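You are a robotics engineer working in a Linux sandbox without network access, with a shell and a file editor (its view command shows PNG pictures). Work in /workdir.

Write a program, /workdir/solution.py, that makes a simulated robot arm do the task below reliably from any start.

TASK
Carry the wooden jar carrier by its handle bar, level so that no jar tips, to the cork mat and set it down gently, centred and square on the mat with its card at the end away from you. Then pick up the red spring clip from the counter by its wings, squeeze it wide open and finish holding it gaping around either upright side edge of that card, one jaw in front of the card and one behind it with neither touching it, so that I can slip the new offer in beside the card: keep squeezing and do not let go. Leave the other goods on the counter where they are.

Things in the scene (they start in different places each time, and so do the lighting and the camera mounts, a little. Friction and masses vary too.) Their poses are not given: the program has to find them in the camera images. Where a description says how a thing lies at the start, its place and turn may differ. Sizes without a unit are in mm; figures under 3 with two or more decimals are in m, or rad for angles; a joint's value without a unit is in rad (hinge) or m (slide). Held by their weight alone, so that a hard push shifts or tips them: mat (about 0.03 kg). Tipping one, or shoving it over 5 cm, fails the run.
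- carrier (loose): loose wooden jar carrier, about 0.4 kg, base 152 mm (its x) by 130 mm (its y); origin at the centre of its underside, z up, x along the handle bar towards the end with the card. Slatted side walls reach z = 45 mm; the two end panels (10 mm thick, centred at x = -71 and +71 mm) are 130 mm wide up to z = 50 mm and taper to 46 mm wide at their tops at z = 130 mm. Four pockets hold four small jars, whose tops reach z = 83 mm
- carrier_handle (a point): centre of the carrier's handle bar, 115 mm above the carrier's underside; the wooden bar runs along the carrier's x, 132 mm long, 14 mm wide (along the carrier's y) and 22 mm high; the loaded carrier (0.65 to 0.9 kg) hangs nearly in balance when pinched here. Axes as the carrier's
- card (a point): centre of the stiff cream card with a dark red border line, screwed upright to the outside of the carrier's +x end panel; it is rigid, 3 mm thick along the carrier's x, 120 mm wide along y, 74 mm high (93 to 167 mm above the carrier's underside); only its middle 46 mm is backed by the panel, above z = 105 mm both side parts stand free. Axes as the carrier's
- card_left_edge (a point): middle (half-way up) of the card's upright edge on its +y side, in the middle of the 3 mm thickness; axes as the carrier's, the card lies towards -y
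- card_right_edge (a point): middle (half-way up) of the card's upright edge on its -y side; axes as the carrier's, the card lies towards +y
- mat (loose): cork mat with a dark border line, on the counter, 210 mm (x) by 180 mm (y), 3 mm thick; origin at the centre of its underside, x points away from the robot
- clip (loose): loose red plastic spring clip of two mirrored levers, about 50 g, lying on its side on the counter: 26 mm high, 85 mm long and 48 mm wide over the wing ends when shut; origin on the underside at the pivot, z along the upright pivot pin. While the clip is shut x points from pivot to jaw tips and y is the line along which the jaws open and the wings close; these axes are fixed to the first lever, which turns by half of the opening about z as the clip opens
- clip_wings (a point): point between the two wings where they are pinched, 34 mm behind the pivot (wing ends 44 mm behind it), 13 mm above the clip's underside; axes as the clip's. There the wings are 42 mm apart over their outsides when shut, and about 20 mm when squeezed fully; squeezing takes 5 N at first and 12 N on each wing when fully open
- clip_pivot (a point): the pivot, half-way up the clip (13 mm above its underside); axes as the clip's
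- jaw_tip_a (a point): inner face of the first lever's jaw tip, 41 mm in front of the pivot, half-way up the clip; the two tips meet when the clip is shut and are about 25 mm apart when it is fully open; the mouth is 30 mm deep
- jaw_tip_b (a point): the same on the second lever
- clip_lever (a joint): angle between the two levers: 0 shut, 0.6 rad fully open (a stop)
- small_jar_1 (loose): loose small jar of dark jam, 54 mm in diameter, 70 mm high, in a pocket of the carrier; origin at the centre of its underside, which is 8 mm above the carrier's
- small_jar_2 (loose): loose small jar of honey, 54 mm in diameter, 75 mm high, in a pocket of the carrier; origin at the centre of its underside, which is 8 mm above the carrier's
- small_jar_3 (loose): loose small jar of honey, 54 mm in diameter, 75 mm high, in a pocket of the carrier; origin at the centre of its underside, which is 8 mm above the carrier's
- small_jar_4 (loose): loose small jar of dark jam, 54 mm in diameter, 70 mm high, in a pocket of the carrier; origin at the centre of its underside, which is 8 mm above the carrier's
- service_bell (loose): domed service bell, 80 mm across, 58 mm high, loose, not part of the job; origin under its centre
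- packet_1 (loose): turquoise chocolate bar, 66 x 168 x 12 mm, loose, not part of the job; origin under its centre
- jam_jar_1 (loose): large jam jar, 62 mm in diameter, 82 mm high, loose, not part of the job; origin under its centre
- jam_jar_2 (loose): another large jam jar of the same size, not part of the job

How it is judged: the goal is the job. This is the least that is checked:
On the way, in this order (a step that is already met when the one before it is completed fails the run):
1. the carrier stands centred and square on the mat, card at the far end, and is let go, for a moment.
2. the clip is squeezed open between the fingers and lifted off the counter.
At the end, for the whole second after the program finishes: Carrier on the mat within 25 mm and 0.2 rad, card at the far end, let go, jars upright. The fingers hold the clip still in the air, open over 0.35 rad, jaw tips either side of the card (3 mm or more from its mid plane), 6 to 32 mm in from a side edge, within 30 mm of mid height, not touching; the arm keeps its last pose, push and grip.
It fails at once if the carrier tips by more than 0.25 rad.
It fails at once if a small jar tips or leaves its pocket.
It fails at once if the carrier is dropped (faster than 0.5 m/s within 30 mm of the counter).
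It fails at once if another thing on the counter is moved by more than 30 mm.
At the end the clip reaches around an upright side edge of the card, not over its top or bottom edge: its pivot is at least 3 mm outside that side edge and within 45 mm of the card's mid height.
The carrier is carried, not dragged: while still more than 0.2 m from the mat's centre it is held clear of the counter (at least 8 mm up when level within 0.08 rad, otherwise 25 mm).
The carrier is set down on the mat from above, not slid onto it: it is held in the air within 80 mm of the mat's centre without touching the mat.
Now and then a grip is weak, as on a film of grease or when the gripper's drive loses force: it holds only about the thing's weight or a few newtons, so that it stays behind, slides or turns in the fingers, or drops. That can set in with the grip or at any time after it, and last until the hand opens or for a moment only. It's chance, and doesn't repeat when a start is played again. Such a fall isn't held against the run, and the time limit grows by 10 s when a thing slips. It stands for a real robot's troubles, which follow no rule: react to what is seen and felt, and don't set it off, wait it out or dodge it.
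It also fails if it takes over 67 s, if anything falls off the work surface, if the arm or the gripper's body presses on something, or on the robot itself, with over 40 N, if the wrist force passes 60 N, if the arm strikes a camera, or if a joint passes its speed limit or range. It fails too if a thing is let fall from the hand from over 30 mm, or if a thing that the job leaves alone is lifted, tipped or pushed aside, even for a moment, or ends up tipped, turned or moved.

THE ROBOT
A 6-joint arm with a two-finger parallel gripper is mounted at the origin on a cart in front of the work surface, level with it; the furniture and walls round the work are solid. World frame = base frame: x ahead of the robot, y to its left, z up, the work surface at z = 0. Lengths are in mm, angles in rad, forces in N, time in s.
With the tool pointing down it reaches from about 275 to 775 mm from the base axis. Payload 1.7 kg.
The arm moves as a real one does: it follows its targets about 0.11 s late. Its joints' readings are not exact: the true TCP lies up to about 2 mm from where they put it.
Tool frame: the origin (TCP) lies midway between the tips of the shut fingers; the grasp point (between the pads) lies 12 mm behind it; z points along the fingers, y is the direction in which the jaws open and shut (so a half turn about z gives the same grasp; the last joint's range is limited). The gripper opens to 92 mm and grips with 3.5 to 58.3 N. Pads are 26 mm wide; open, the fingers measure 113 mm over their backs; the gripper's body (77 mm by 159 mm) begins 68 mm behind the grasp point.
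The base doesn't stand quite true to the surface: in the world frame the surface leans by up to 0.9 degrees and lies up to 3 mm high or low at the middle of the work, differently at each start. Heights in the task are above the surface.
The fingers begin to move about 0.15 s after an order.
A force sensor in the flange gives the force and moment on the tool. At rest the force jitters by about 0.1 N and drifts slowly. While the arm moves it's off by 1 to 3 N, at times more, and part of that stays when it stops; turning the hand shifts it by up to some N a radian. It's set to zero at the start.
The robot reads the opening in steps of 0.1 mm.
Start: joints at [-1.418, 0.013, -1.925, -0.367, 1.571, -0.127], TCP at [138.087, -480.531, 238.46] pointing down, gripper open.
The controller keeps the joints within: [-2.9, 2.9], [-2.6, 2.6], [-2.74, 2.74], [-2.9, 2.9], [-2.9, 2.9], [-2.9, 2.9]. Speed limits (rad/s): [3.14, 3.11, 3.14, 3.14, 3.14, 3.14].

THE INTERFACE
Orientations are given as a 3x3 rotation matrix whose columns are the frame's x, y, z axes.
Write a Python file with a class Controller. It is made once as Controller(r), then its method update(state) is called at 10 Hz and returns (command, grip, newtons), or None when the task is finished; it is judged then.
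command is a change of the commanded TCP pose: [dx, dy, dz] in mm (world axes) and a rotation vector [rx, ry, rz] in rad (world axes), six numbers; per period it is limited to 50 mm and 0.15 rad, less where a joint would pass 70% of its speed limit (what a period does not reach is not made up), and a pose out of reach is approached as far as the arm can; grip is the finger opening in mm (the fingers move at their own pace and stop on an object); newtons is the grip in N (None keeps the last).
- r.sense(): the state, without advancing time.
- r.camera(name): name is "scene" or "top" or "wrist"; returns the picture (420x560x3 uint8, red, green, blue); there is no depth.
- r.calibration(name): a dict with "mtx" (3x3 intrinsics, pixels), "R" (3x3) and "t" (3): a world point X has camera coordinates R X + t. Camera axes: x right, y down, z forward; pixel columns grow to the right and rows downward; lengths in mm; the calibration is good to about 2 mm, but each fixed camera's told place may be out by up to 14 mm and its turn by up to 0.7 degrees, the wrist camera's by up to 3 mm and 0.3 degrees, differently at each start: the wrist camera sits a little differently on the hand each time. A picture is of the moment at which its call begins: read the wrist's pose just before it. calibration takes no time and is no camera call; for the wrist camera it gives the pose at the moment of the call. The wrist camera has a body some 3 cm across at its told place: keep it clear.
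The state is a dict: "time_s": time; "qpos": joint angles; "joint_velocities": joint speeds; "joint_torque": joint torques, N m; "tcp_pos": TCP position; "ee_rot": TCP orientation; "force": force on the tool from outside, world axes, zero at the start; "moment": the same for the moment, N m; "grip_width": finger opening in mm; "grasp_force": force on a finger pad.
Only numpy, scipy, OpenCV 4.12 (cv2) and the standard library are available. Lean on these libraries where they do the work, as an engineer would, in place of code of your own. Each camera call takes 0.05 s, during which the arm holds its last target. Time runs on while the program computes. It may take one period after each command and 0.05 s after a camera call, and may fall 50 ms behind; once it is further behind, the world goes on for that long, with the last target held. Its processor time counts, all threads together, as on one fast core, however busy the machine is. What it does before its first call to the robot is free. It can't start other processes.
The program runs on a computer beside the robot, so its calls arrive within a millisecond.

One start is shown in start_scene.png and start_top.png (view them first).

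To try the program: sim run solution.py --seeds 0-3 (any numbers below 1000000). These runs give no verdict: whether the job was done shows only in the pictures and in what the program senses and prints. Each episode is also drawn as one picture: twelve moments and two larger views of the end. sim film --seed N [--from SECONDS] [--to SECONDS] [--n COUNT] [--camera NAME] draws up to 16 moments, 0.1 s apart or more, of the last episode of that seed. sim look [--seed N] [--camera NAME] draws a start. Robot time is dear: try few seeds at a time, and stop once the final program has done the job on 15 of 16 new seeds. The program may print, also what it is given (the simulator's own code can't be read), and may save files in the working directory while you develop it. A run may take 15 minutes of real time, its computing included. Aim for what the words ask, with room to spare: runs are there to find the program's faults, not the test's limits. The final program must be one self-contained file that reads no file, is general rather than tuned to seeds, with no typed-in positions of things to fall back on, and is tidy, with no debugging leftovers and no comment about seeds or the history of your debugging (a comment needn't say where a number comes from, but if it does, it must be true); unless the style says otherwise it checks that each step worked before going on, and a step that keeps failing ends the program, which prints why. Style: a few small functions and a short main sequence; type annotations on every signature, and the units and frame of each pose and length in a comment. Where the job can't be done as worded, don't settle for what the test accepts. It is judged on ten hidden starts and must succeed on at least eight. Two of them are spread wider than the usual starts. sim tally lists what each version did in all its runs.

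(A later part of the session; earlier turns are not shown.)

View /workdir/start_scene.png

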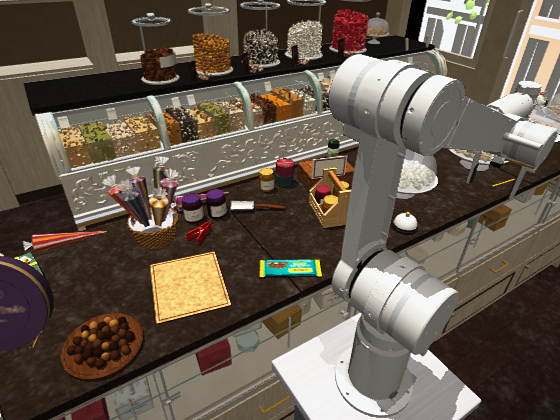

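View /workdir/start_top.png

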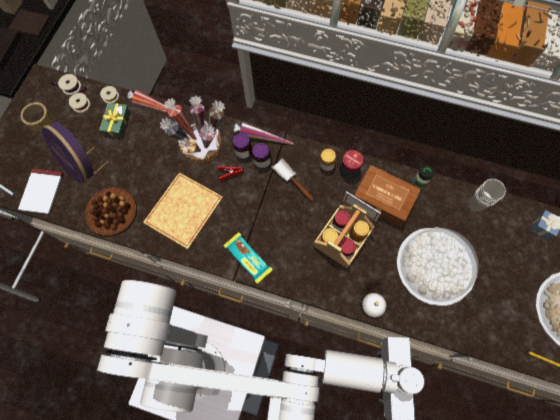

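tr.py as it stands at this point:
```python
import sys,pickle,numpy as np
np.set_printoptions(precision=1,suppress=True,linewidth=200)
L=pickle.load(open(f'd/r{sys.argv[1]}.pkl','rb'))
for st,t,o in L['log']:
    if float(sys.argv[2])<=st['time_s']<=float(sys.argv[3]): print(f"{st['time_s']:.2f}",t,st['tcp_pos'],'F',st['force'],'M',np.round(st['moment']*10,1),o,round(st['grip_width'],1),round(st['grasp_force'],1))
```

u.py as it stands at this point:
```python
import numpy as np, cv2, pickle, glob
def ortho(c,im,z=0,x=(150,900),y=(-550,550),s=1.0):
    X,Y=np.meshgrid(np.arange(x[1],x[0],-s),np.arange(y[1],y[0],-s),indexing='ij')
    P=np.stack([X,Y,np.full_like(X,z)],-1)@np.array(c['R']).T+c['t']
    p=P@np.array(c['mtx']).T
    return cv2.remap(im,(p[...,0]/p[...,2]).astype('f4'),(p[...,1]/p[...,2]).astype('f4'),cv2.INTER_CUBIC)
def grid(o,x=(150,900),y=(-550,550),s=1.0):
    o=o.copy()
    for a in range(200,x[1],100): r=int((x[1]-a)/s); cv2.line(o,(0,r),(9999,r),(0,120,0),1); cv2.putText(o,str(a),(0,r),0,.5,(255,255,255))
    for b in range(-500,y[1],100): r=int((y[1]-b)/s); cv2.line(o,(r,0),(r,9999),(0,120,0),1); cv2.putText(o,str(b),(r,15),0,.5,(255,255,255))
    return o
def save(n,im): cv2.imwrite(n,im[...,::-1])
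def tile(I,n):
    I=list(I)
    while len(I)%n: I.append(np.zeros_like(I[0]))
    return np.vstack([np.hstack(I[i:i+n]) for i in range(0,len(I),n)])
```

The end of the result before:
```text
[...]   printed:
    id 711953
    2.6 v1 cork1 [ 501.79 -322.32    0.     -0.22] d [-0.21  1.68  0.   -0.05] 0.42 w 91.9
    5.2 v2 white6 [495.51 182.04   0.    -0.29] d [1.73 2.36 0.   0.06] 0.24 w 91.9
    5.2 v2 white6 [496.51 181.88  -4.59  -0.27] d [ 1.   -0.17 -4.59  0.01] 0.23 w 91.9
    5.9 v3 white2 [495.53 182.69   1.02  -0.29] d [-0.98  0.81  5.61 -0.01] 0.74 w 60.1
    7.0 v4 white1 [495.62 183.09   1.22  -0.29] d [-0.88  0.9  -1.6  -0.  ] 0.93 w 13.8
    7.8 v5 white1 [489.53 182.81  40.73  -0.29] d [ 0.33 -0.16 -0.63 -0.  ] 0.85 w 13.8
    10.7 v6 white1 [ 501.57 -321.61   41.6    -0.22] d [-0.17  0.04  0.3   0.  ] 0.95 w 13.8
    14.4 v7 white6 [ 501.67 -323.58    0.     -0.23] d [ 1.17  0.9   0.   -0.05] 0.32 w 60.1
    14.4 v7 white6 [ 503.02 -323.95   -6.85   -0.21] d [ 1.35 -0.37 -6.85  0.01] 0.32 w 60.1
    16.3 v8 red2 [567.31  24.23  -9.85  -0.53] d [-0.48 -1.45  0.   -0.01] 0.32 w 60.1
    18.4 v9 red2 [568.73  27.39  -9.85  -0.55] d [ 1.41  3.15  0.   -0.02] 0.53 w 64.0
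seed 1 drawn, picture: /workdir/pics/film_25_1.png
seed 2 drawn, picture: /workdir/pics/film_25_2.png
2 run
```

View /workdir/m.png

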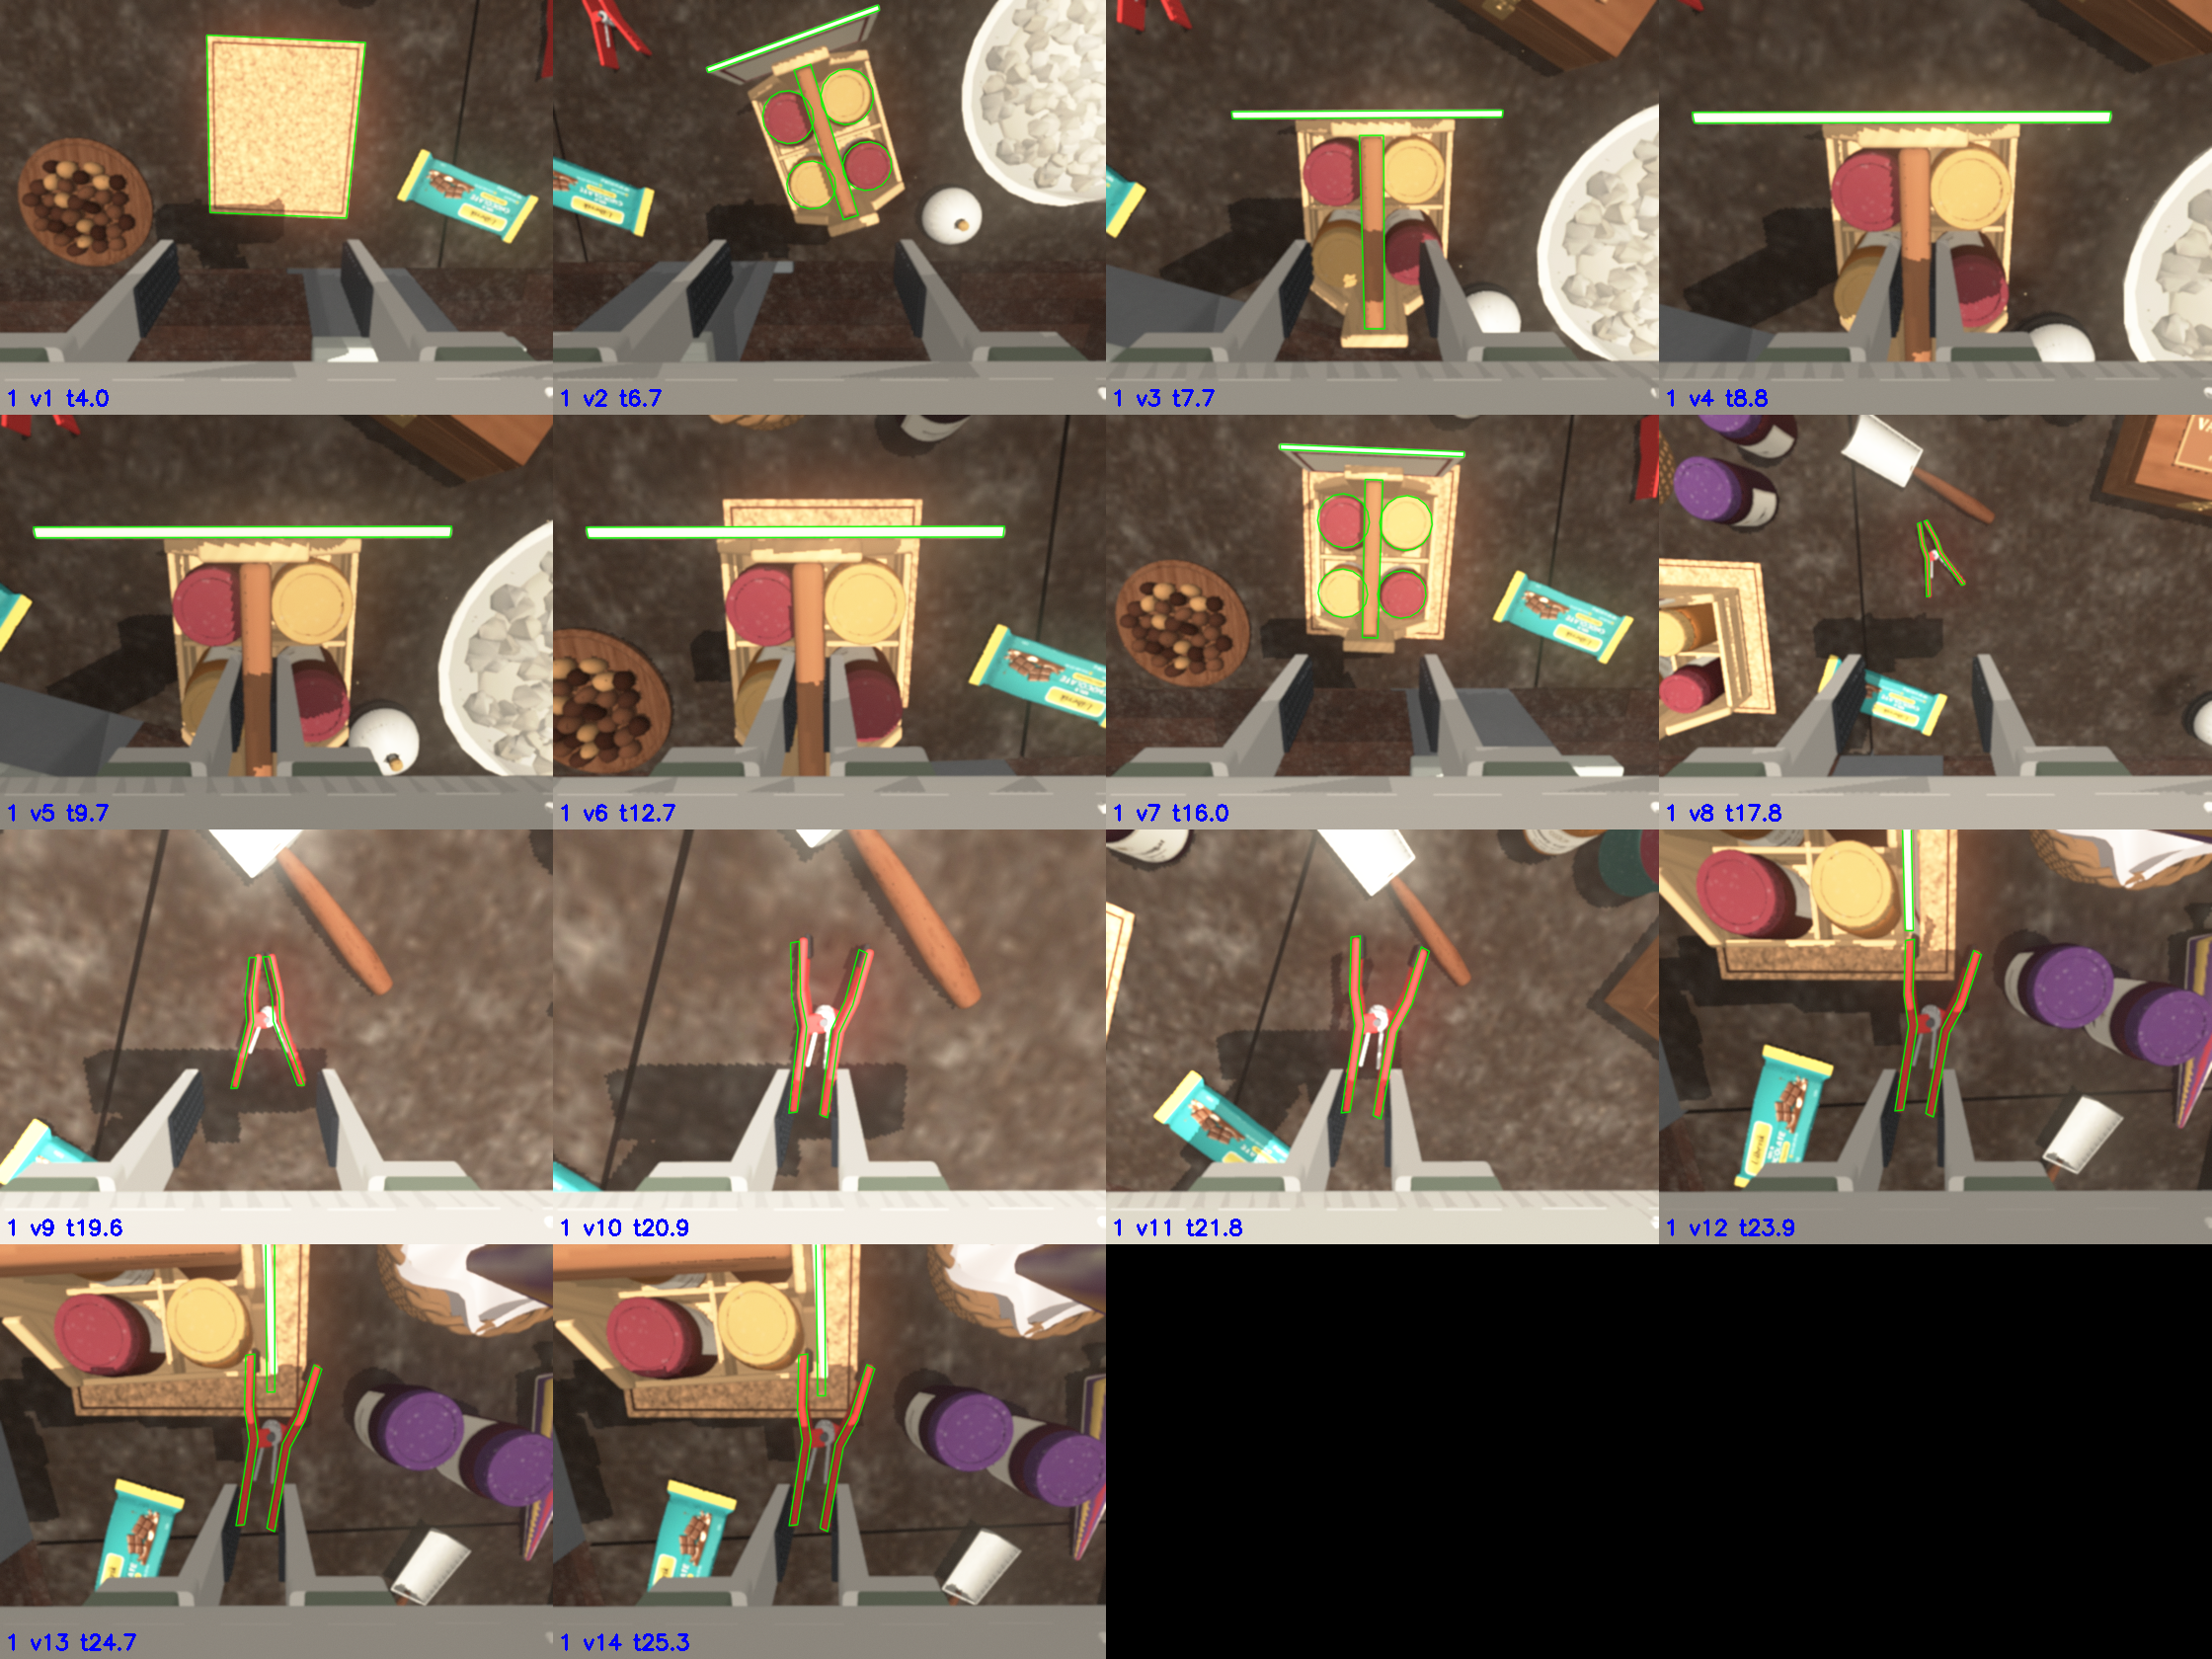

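```bash
cd /workdir; python3 tr.py 1 7.6 15; python3 tr.py 1 19.5 21.5; python3 -c "
from u import *
L=pickle.load(open('d/r1.pkl','rb'))
I=[cv2.resize(L['views'][i][1][40:340,180:360],None,fx=3,fy=3,interpolation=cv2.INTER_CUBIC) for i in (10,12,14)]
save('m.png',tile(I,3)); print(L['views'][14][1][120:160:3,274])"
```

View /workdir/m.png

View /workdir/pics/film_25_1.png

```text
7.63 [ 444.8 -342.4  145.8    0.3] [ 443.4 -343.5  148.7] F [ 0.9  6.4 -0.2] M [ 0.5 -0.3  1.1] 60.0 60.1 0.0
7.78 [ 444.7 -342.5  135.8    0.3] [ 444.7 -343.5  150.5] F [0.7 5.9 0.1] M [ 0.5 -0.1  1.1] 60.0 60.1 0.0
7.88 [ 444.6 -342.8  123.     0.3] [ 446.6 -344.9  151.2] F [0.9 6.3 0.8] M [ 0.4 -0.2  1.1] 60.0 60.1 0.0
7.98 [ 444.5 -343.   110.1    0.3] [ 446.7 -344.8  141.8] F [0.8 6.3 1.7] M [ 0.5 -0.1  1. ] 60.0 60.1 0.0
8.08 [ 444.5 -343.2  100.2    0.3] [ 445.8 -344.   127. ] F [0.5 6.6 0.6] M [ 0.5 -0.2  1.1] 60.0 60.1 0.0
8.18 [ 444.4 -343.3   96.2    0.3] [ 445.5 -343.7  113.5] F [ 1.   6.3 -0.1] M [ 0.6 -0.2  1. ] 60.0 60.1 0.0
8.28 [ 444.4 -343.3   96.2    0.3] [ 445.2 -343.4  103.1] F [0.2 6.5 0.4] M [ 0.4 -0.2  1. ] 0 60.1 0.0
8.38 [ 444.4 -343.3   96.2    0.3] [ 444.8 -343.1   97.6] F [0.7 6.3 0.4] M [ 0.5 -0.3  1.1] 0 60.1 0.0
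8.48 [ 444.4 -343.3   96.2    0.3] [ 445.  -343.3   97.2] F [0.8 6.5 0.2] M [ 0.5 -0.2  1.2] 0 54.2 0.0
8.58 [ 444.4 -343.3   96.2    0.3] [ 445.1 -343.3   97.3] F [0.5 6.5 0.3] M [ 0.5 -0.1  1.1] 0 31.1 0.0
8.68 [ 444.4 -343.3   96.2    0.3] [ 445.2 -343.3   97.4] F [ 0.5  5.2 -0.6] M [ 0.7 -0.5  0.9] 0 13.8 55.0
8.78 [ 444.1 -343.3   99.3    0.3] [ 445.2 -343.3   97.4] F [0.8 5.  1.7] M [-0.4  0.1  0.9] 0 13.8 55.0
8.93 [ 443.1 -343.3  107.1    0.3] [ 445.2 -343.3   97.3] F [0.8 4.9 1.8] M [-0.4  0.2  0.9] 0 13.8 55.0
9.03 [ 441.9 -343.3  117.2    0.3] [ 444.  -342.1   97.4] F [ 1.7  5.3 -7.8] M [-1.1 -2.8  0.8] 0 13.8 55.0
9.13 [ 440.7 -343.3  127.3    0.3] [ 441.5 -340.   101.7] F [ 0.8  6.4 -9.2] M [ 0.5 -0.3  1. ] 0 13.8 55.0
9.23 [ 439.8 -343.3  135.1    0.3] [ 440.3 -340.3  112.8] F [ 1.   6.9 -8.6] M [0.8 0.7 1.1] 0 13.8 55.0
9.33 [ 439.4 -343.3  138.2    0.3] [ 440.4 -342.2  126.1] F [ 0.7  6.1 -7.5] M [0.2 0.2 1.2] 0 13.8 55.0
9.43 [ 439.4 -343.3  138.2    0.3] [ 440.3 -343.4  135.7] F [ 0.9  6.2 -7.2] M [0.1 0.4 1. ] 0 13.8 55.0
9.53 [ 439.4 -343.3  138.2    0.3] [ 439.9 -343.6  139.2] F [ 0.6  6.4 -7.7] M [0.3 0.4 1.1] 0 13.8 55.0
9.63 [ 439.5 -341.2  138.2    0.3] [ 439.4 -343.3  138.9] F [ 1.   6.7 -8.5] M [0.6 0.4 1.2] 0 13.8 55.0
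9.78 [ 439.8 -335.2  138.2    0.3] [ 439.4 -343.3  138.9] F [ 1.2  6.5 -8.2] M [0.4 0.3 1.1] 0 13.8 55.0
9.88 [ 440.2 -325.6  138.2    0.3] [ 439.  -342.9  138.8] F [ 1.1  5.2 -7.9] M [-1.3 -0.2  1.1] 0 13.8 55.0
9.98 [ 440.7 -312.7  138.2    0.3] [ 438.3 -337.5  138.1] F [ 0.7  5.5 -8.8] M [-1.1  0.7  1. ] 0 13.8 55.0
10.08 [ 441.4 -296.7  138.2    0.3] [ 438.9 -327.   138.1] F [ 1.9  5.3 -8.1] M [-0.5  0.3  0.9] 0 13.8 55.0
10.18 [ 442.2 -278.   138.2    0.3] [ 440.1 -313.3  138.4] F [ 1.1  6.1 -7.1] M [-0.4  0.3  1. ] 0 13.8 55.0
10.28 [ 443.2 -256.9  138.2    0.3] [ 441.1 -297.1  138.6] F [ 1.9  4.7 -7.7] M [-0.3  0.2  1.1] 0 13.8 55.0
10.38 [ 444.2 -233.7  138.2    0.2] [ 442.  -278.4  138.6] F [ 1.2  5.3 -7.9] M [-0.3  0.2  1. ] 0 13.8 55.0
10.48 [ 445.2 -208.7  138.2    0.2] [ 442.9 -257.5  138.6] F [ 2.   5.  -7.6] M [-0.1  0.3  1. ] 0 13.8 55.0
10.58 [ 446.4 -182.1  138.2    0.2] [ 443.9 -234.4  138.7] F [ 1.3  6.1 -8.5] M [-0.1  0.3  1. ] 0 13.8 55.0
10.68 [ 447.6 -154.4  138.2    0.2] [ 445.  -209.4  138.7] F [ 0.3  4.3 -7.7] M [-0.   0.2  0.9] 0 13.8 55.0
10.78 [ 448.8 -125.8  138.2    0.2] [ 446.1 -183.   138.8] F [ 1.5  7.4 -8.7] M [0.1 0.2 1. ] 0 13.8 55.0
10.88 [450.1 -96.5 138.2   0.2] [ 447.4 -155.3  138.8] F [ 0.8  5.  -8.6] M [0.1 0.3 0.9] 0 13.8 55.0
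10.98 [451.4 -66.9 138.2   0.1] [ 448.6 -126.8  138.9] F [ 1.3  4.9 -7.3] M [0.2 0.3 0.9] 0 13.8 55.0
11.08 [452.6 -37.4 138.2   0.1] [449.9 -97.6 139. ] F [-0.6  5.  -6.5] M [0.3 0.4 0.9] 0 13.8 55.0
11.18 [453.9  -8.1 138.2   0.1] [451.2 -68.2 139. ] F [ 0.8  5.7 -7.7] M [0.4 0.3 1. ] 0 13.8 55.0
11.28 [455.2  20.5 138.2   0.1] [452.4 -38.7 139.1] F [ 1.4  6.  -7.8] M [0.4 0.3 0.9] 0 13.8 55.0
11.38 [456.4  48.3 138.2   0.1] [453.6  -9.5 139.1] F [ 1.7  5.3 -7.4] M [ 0.5 -0.6  1. ] 0 13.8 55.0
11.48 [457.5  74.8 138.2   0. ] [453.7  19.3 139.4] F [ 0.8  5.6 -9. ] M [0.7 0.9 0.9] 0 13.8 55.0
11.58 [458.6  99.8 138.2   0. ] [455.   46.9 140.3] F [ 0.7  5.7 -7.9] M [0.6 0.3 0.9] 0 13.8 55.0
11.68 [459.6 123.  138.2   0. ] [456.7  73.4 140.8] F [ 0.4  4.2 -8.5] M [0.7 0.3 0.9] 0 13.8 55.0
11.78 [460.5 144.1 138.2  -0. ] [458.1  98.4 141.1] F [ 2.3  5.4 -8.3] M [ 0.8 -0.1  0.8] 0 13.8 55.0
11.88 [461.3 162.8 138.2  -0. ] [459.  121.7 141.1] F [ 0.8  6.1 -7.1] M [0.9 0.5 0.9] 0 13.8 55.0
11.98 [462.  178.8 138.2  -0. ] [459.9 142.9 141.1] F [ 1.9  3.9 -8.3] M [0.9 0.4 0.8] 0 13.8 55.0
12.08 [462.6 191.7 138.2  -0. ] [460.7 161.6 141.1] F [ 2.   5.4 -9.5] M [1.1 0.3 0.9] 0 13.8 55.0
12.18 [463.  201.3 138.2  -0. ] [461.3 177.7 141.1] F [ 1.2  5.4 -7.7] M [1.1 0.3 0.8] 0 13.8 55.0
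12.28 [463.2 207.3 138.2  -0. ] [461.8 190.7 141. ] F [ 1.5  5.3 -8.2] M [1.2 0.3 0.9] 0 13.8 55.0
12.38 [463.3 209.4 138.2  -0. ] [462.4 200.4 140.7] F [ 1.7  5.1 -8.5] M [1.4 0.4 0.9] 0 13.8 55.0
12.48 [463.3 209.4 138.2  -0. ] [463.  206.4 139.9] F [ 1.1  5.7 -7.6] M [1.6 0.1 0.9] 0 13.8 55.0
12.58 [463.3 209.4 138.2  -0. ] [463.1 208.7 139.2] F [ 1.6  5.6 -8. ] M [0.9 0.1 0.9] 0 13.8 55.0
12.68 [463.3 209.4 134.   -0. ] [463.1 208.9 138.8] F [ 1.4  5.  -7.6] M [0.2 0.1 0.8] 0 13.8 55.0
12.83 [463.3 209.4 124.7  -0. ] [463.1 208.8 138.3] F [ 1.5  4.8 -7.3] M [0.3 0.3 0.8] 0 13.8 55.0
12.93 [463.3 209.4 115.4  -0. ] [464.8 209.4 136. ] F [ 2.2  5.4 -6.3] M [ 0.4 -0.3  0.9] 0 13.8 55.0
13.03 [463.3 209.4 111.2  -0. ] [465.4 209.5 127.8] F [ 1.7  5.2 -6.3] M [ 0.5 -0.6  0.9] 0 13.8 55.0
13.13 [463.3 209.4 110.   -0. ] [463.4 208.9 116.4] F [ 1.7  5.5 -7.7] M [0.1 0.3 0.8] 0 13.8 55.0
13.23 [463.3 209.4 108.8  -0. ] [462.6 208.7 110.4] F [ 1.6  5.1 -8.6] M [0.2 0.4 0.9] 0 13.8 55.0
13.33 [463.3 209.4 107.6  -0. ] [463.4 208.9 110.1] F [ 1.9  5.4 -7.8] M [0.3 0.  0.9] 0 13.8 55.0
13.43 [463.3 209.4 106.4  -0. ] [464.1 209.3 110.3] F [ 1.7  5.2 -7.3] M [ 0.4 -0.2  0.9] 0 13.8 55.0
13.53 [463.3 209.4 105.2  -0. ] [463.8 209.4 109. ] F [ 1.6  5.2 -7.6] M [0.3 0.1 0.9] 0 13.8 55.0
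13.63 [463.3 209.4 104.   -0. ] [463.5 209.3 107.2] F [ 1.5  4.7 -8.2] M [0.3 0.3 0.9] 0 13.8 55.0
13.73 [463.3 209.4 102.8  -0. ] [463.3 209.2 105.8] F [ 1.5  5.3 -8. ] M [0.3 0.2 1. ] 0 13.8 55.0
13.83 [463.3 209.4 101.6  -0. ] [463.4 209.2 104.6] F [ 2.1  5.  -8.3] M [0.3 0.1 0.9] 0 13.8 55.0
13.93 [463.3 209.4 100.4  -0. ] [463.4 209.2 103.4] F [ 1.4  5.4 -8.2] M [0.4 0.2 0.9] 0 13.8 55.0
14.03 [463.3 209.4  99.2  -0. ] [463.4 209.2 102.1] F [ 1.6  5.3 -8.1] M [0.3 0.1 1. ] 0 13.8 55.0
14.13 [463.3 209.4  98.   -0. ] [463.3 209.2 100.9] F [ 1.4  5.2 -7.9] M [0.3 0.2 0.9] 0 13.8 55.0
14.23 [463.3 209.4  96.8  -0. ] [463.5 209.3  99.9] F [ 1.1  5.2 -5.3] M [-0.8  0.4  0.8] 0 13.8 55.0
14.33 [463.3 209.4  96.8  -0. ] [464.3 209.5  99.7] F [-1.3  3.9  1.3] M [-3.7  4.6  0.6] 60 13.8 55.0
14.43 [463.3 209.4  96.8  -0. ] [464.9 209.7  99.6] F [-3.6  3.6  7.8] M [-5.3 10.   0.7] 60 13.8 55.0
14.53 [463.3 209.4  96.8  -0. ] [465.  209.7  99.4] F [1.2 5.3 0.3] M [ 0.5 -0.1  0.9] 60 19.4 0.0
14.63 [463.3 209.4  96.8  -0. ] [464.6 209.6  98.7] F [1.7 5.1 0. ] M [ 0.4 -0.2  0.9] 60 42.6 0.0
14.73 [463.3 209.4  96.8  -0. ] [464.3 209.5  98.3] F [1.4 5.4 0.3] M [ 0.3 -0.2  0.9] 60 57.7 0.0
14.83 [463.3 209.4  96.8  -0. ] [464.1 209.4  98. ] F [1.7 5.2 0.3] M [ 0.4 -0.1  1. ] 60 59.7 0.0
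14.93 [463.3 209.4 112.1  -0. ] [464.  209.4  98. ] F [1.4 5.4 0.4] M [ 0.4 -0.2  0.9] 60 59.9 0.0
19.52 [ 541.1 -113.3   45.2    0.3] [ 541.8 -113.5   48.6] F [1.1 6.1 0.1] M [ 0.5 -0.1  1. ] 64.0 64.0 0.0
19.67 [ 540.9 -113.4   39.2    0.3] [ 541.7 -113.5   48.6] F [0.4 6.2 0.1] M [ 0.5 -0.1  1. ] 64.0 64.0 0.0
19.77 [ 540.5 -113.5   31.     0.3] [ 542.4 -113.8   47.7] F [1.  5.8 0.3] M [ 0.4 -0.1  1. ] 64.0 64.0 0.0
19.87 [ 540.1 -113.7   22.1    0.4] [ 542.  -114.    41.6] F [1.2 6.1 0.3] M [ 0.4 -0.1  1. ] 64.0 64.0 0.0
19.97 [ 539.7 -113.9   13.9    0.4] [ 540.8 -113.9   32.1] F [1.  6.9 0.6] M [ 0.5 -0.1  1. ] 64.0 64.0 0.0
20.07 [ 539.5 -114.     7.9    0.4] [ 539.9 -113.9   22.3] F [-0.4  6.2  0.5] M [ 0.5 -0.   1. ] 64.0 64.0 0.0
20.17 [ 539.3 -114.     5.5    0.4] [ 539.2 -113.9   13.8] F [0.7 6.8 0.4] M [ 0.5 -0.2  1.1] 64.0 64.0 0.0
20.27 [ 539.3 -114.     5.5    0.4] [ 538.5 -113.9    7.6] F [ 1.4  7.  -0.5] M [ 0.5 -0.2  1.1] 64.0 64.0 0.0
20.37 [ 539.3 -114.     5.5    0.4] [ 538.2 -113.9    5. ] F [ 0.8  6.5 -0.2] M [ 0.6 -0.1  1.1] 0 64.0 0.0
20.47 [ 539.3 -114.     5.5    0.4] [ 538.5 -114.     5.1] F [ 0.9  6.5 -0. ] M [ 0.4 -0.2  1.1] 0 64.0 0.0
20.57 [ 539.3 -114.     5.5    0.4] [ 538.5 -114.     5.1] F [ 0.9  6.5 -0.1] M [ 0.5 -0.1  1. ] 0 58.2 0.0
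20.67 [ 539.3 -114.     5.5    0.4] [ 538.5 -114.     5.1] F [ 0.9  6.7 -0.1] M [ 0.5 -0.1  1. ] 0 35.2 6.9
20.77 [ 539.3 -114.     5.5    0.4] [ 538.7 -114.     5.3] F [ 0.8  6.2 -0. ] M [0.2 0.  1.1] 0 20.6 33.0
20.87 [ 539.3 -114.    10.7    0.4] [ 538.8 -114.     5.3] F [ 0.7  6.2 -0.5] M [0.5 0.  1. ] 0 20.6 33.0
21.02 [ 539.3 -114.    24.3    0.4] [ 539.1 -114.1    5.7] F [ 0.8  6.2 -0.6] M [0.4 0.  1.2] 0 20.6 33.0
21.12 [ 539.3 -114.    43.5    0.4] [ 538.7 -114.     9.8] F [ 0.5  6.7 -2. ] M [0.5 0.3 1. ] 0 20.6 33.0
21.22 [ 539.3 -114.    65.5    0.4] [ 539.8 -114.4   23.5] F [-0.   6.4 -1.5] M [0.3 0.1 1. ] 0 20.6 33.0
21.32 [ 539.3 -114.    87.6    0.4] [ 540.3 -114.6   43. ] F [ 0.1  5.8 -1. ] M [ 0.4 -0.1  1. ] 0 20.6 33.0
21.42 [ 539.3 -114.   106.8    0.4] [ 539.2 -114.2   64. ] F [ 0.7  7.  -0.5] M [0.5 0.2 1.2] 0 20.6 33.0
[[255 255 251]
 [255 255 251]
 [255 255 251]
 [255 255 251]
 [255 255 250]
 [233 215 178]
 [171 125  88]
 [179 132  93]
 [167 123  88]
 [177 131  93]
 [194 143 100]
 [180 132  93]
 [155 113  80]
 [153 112  79]]
```

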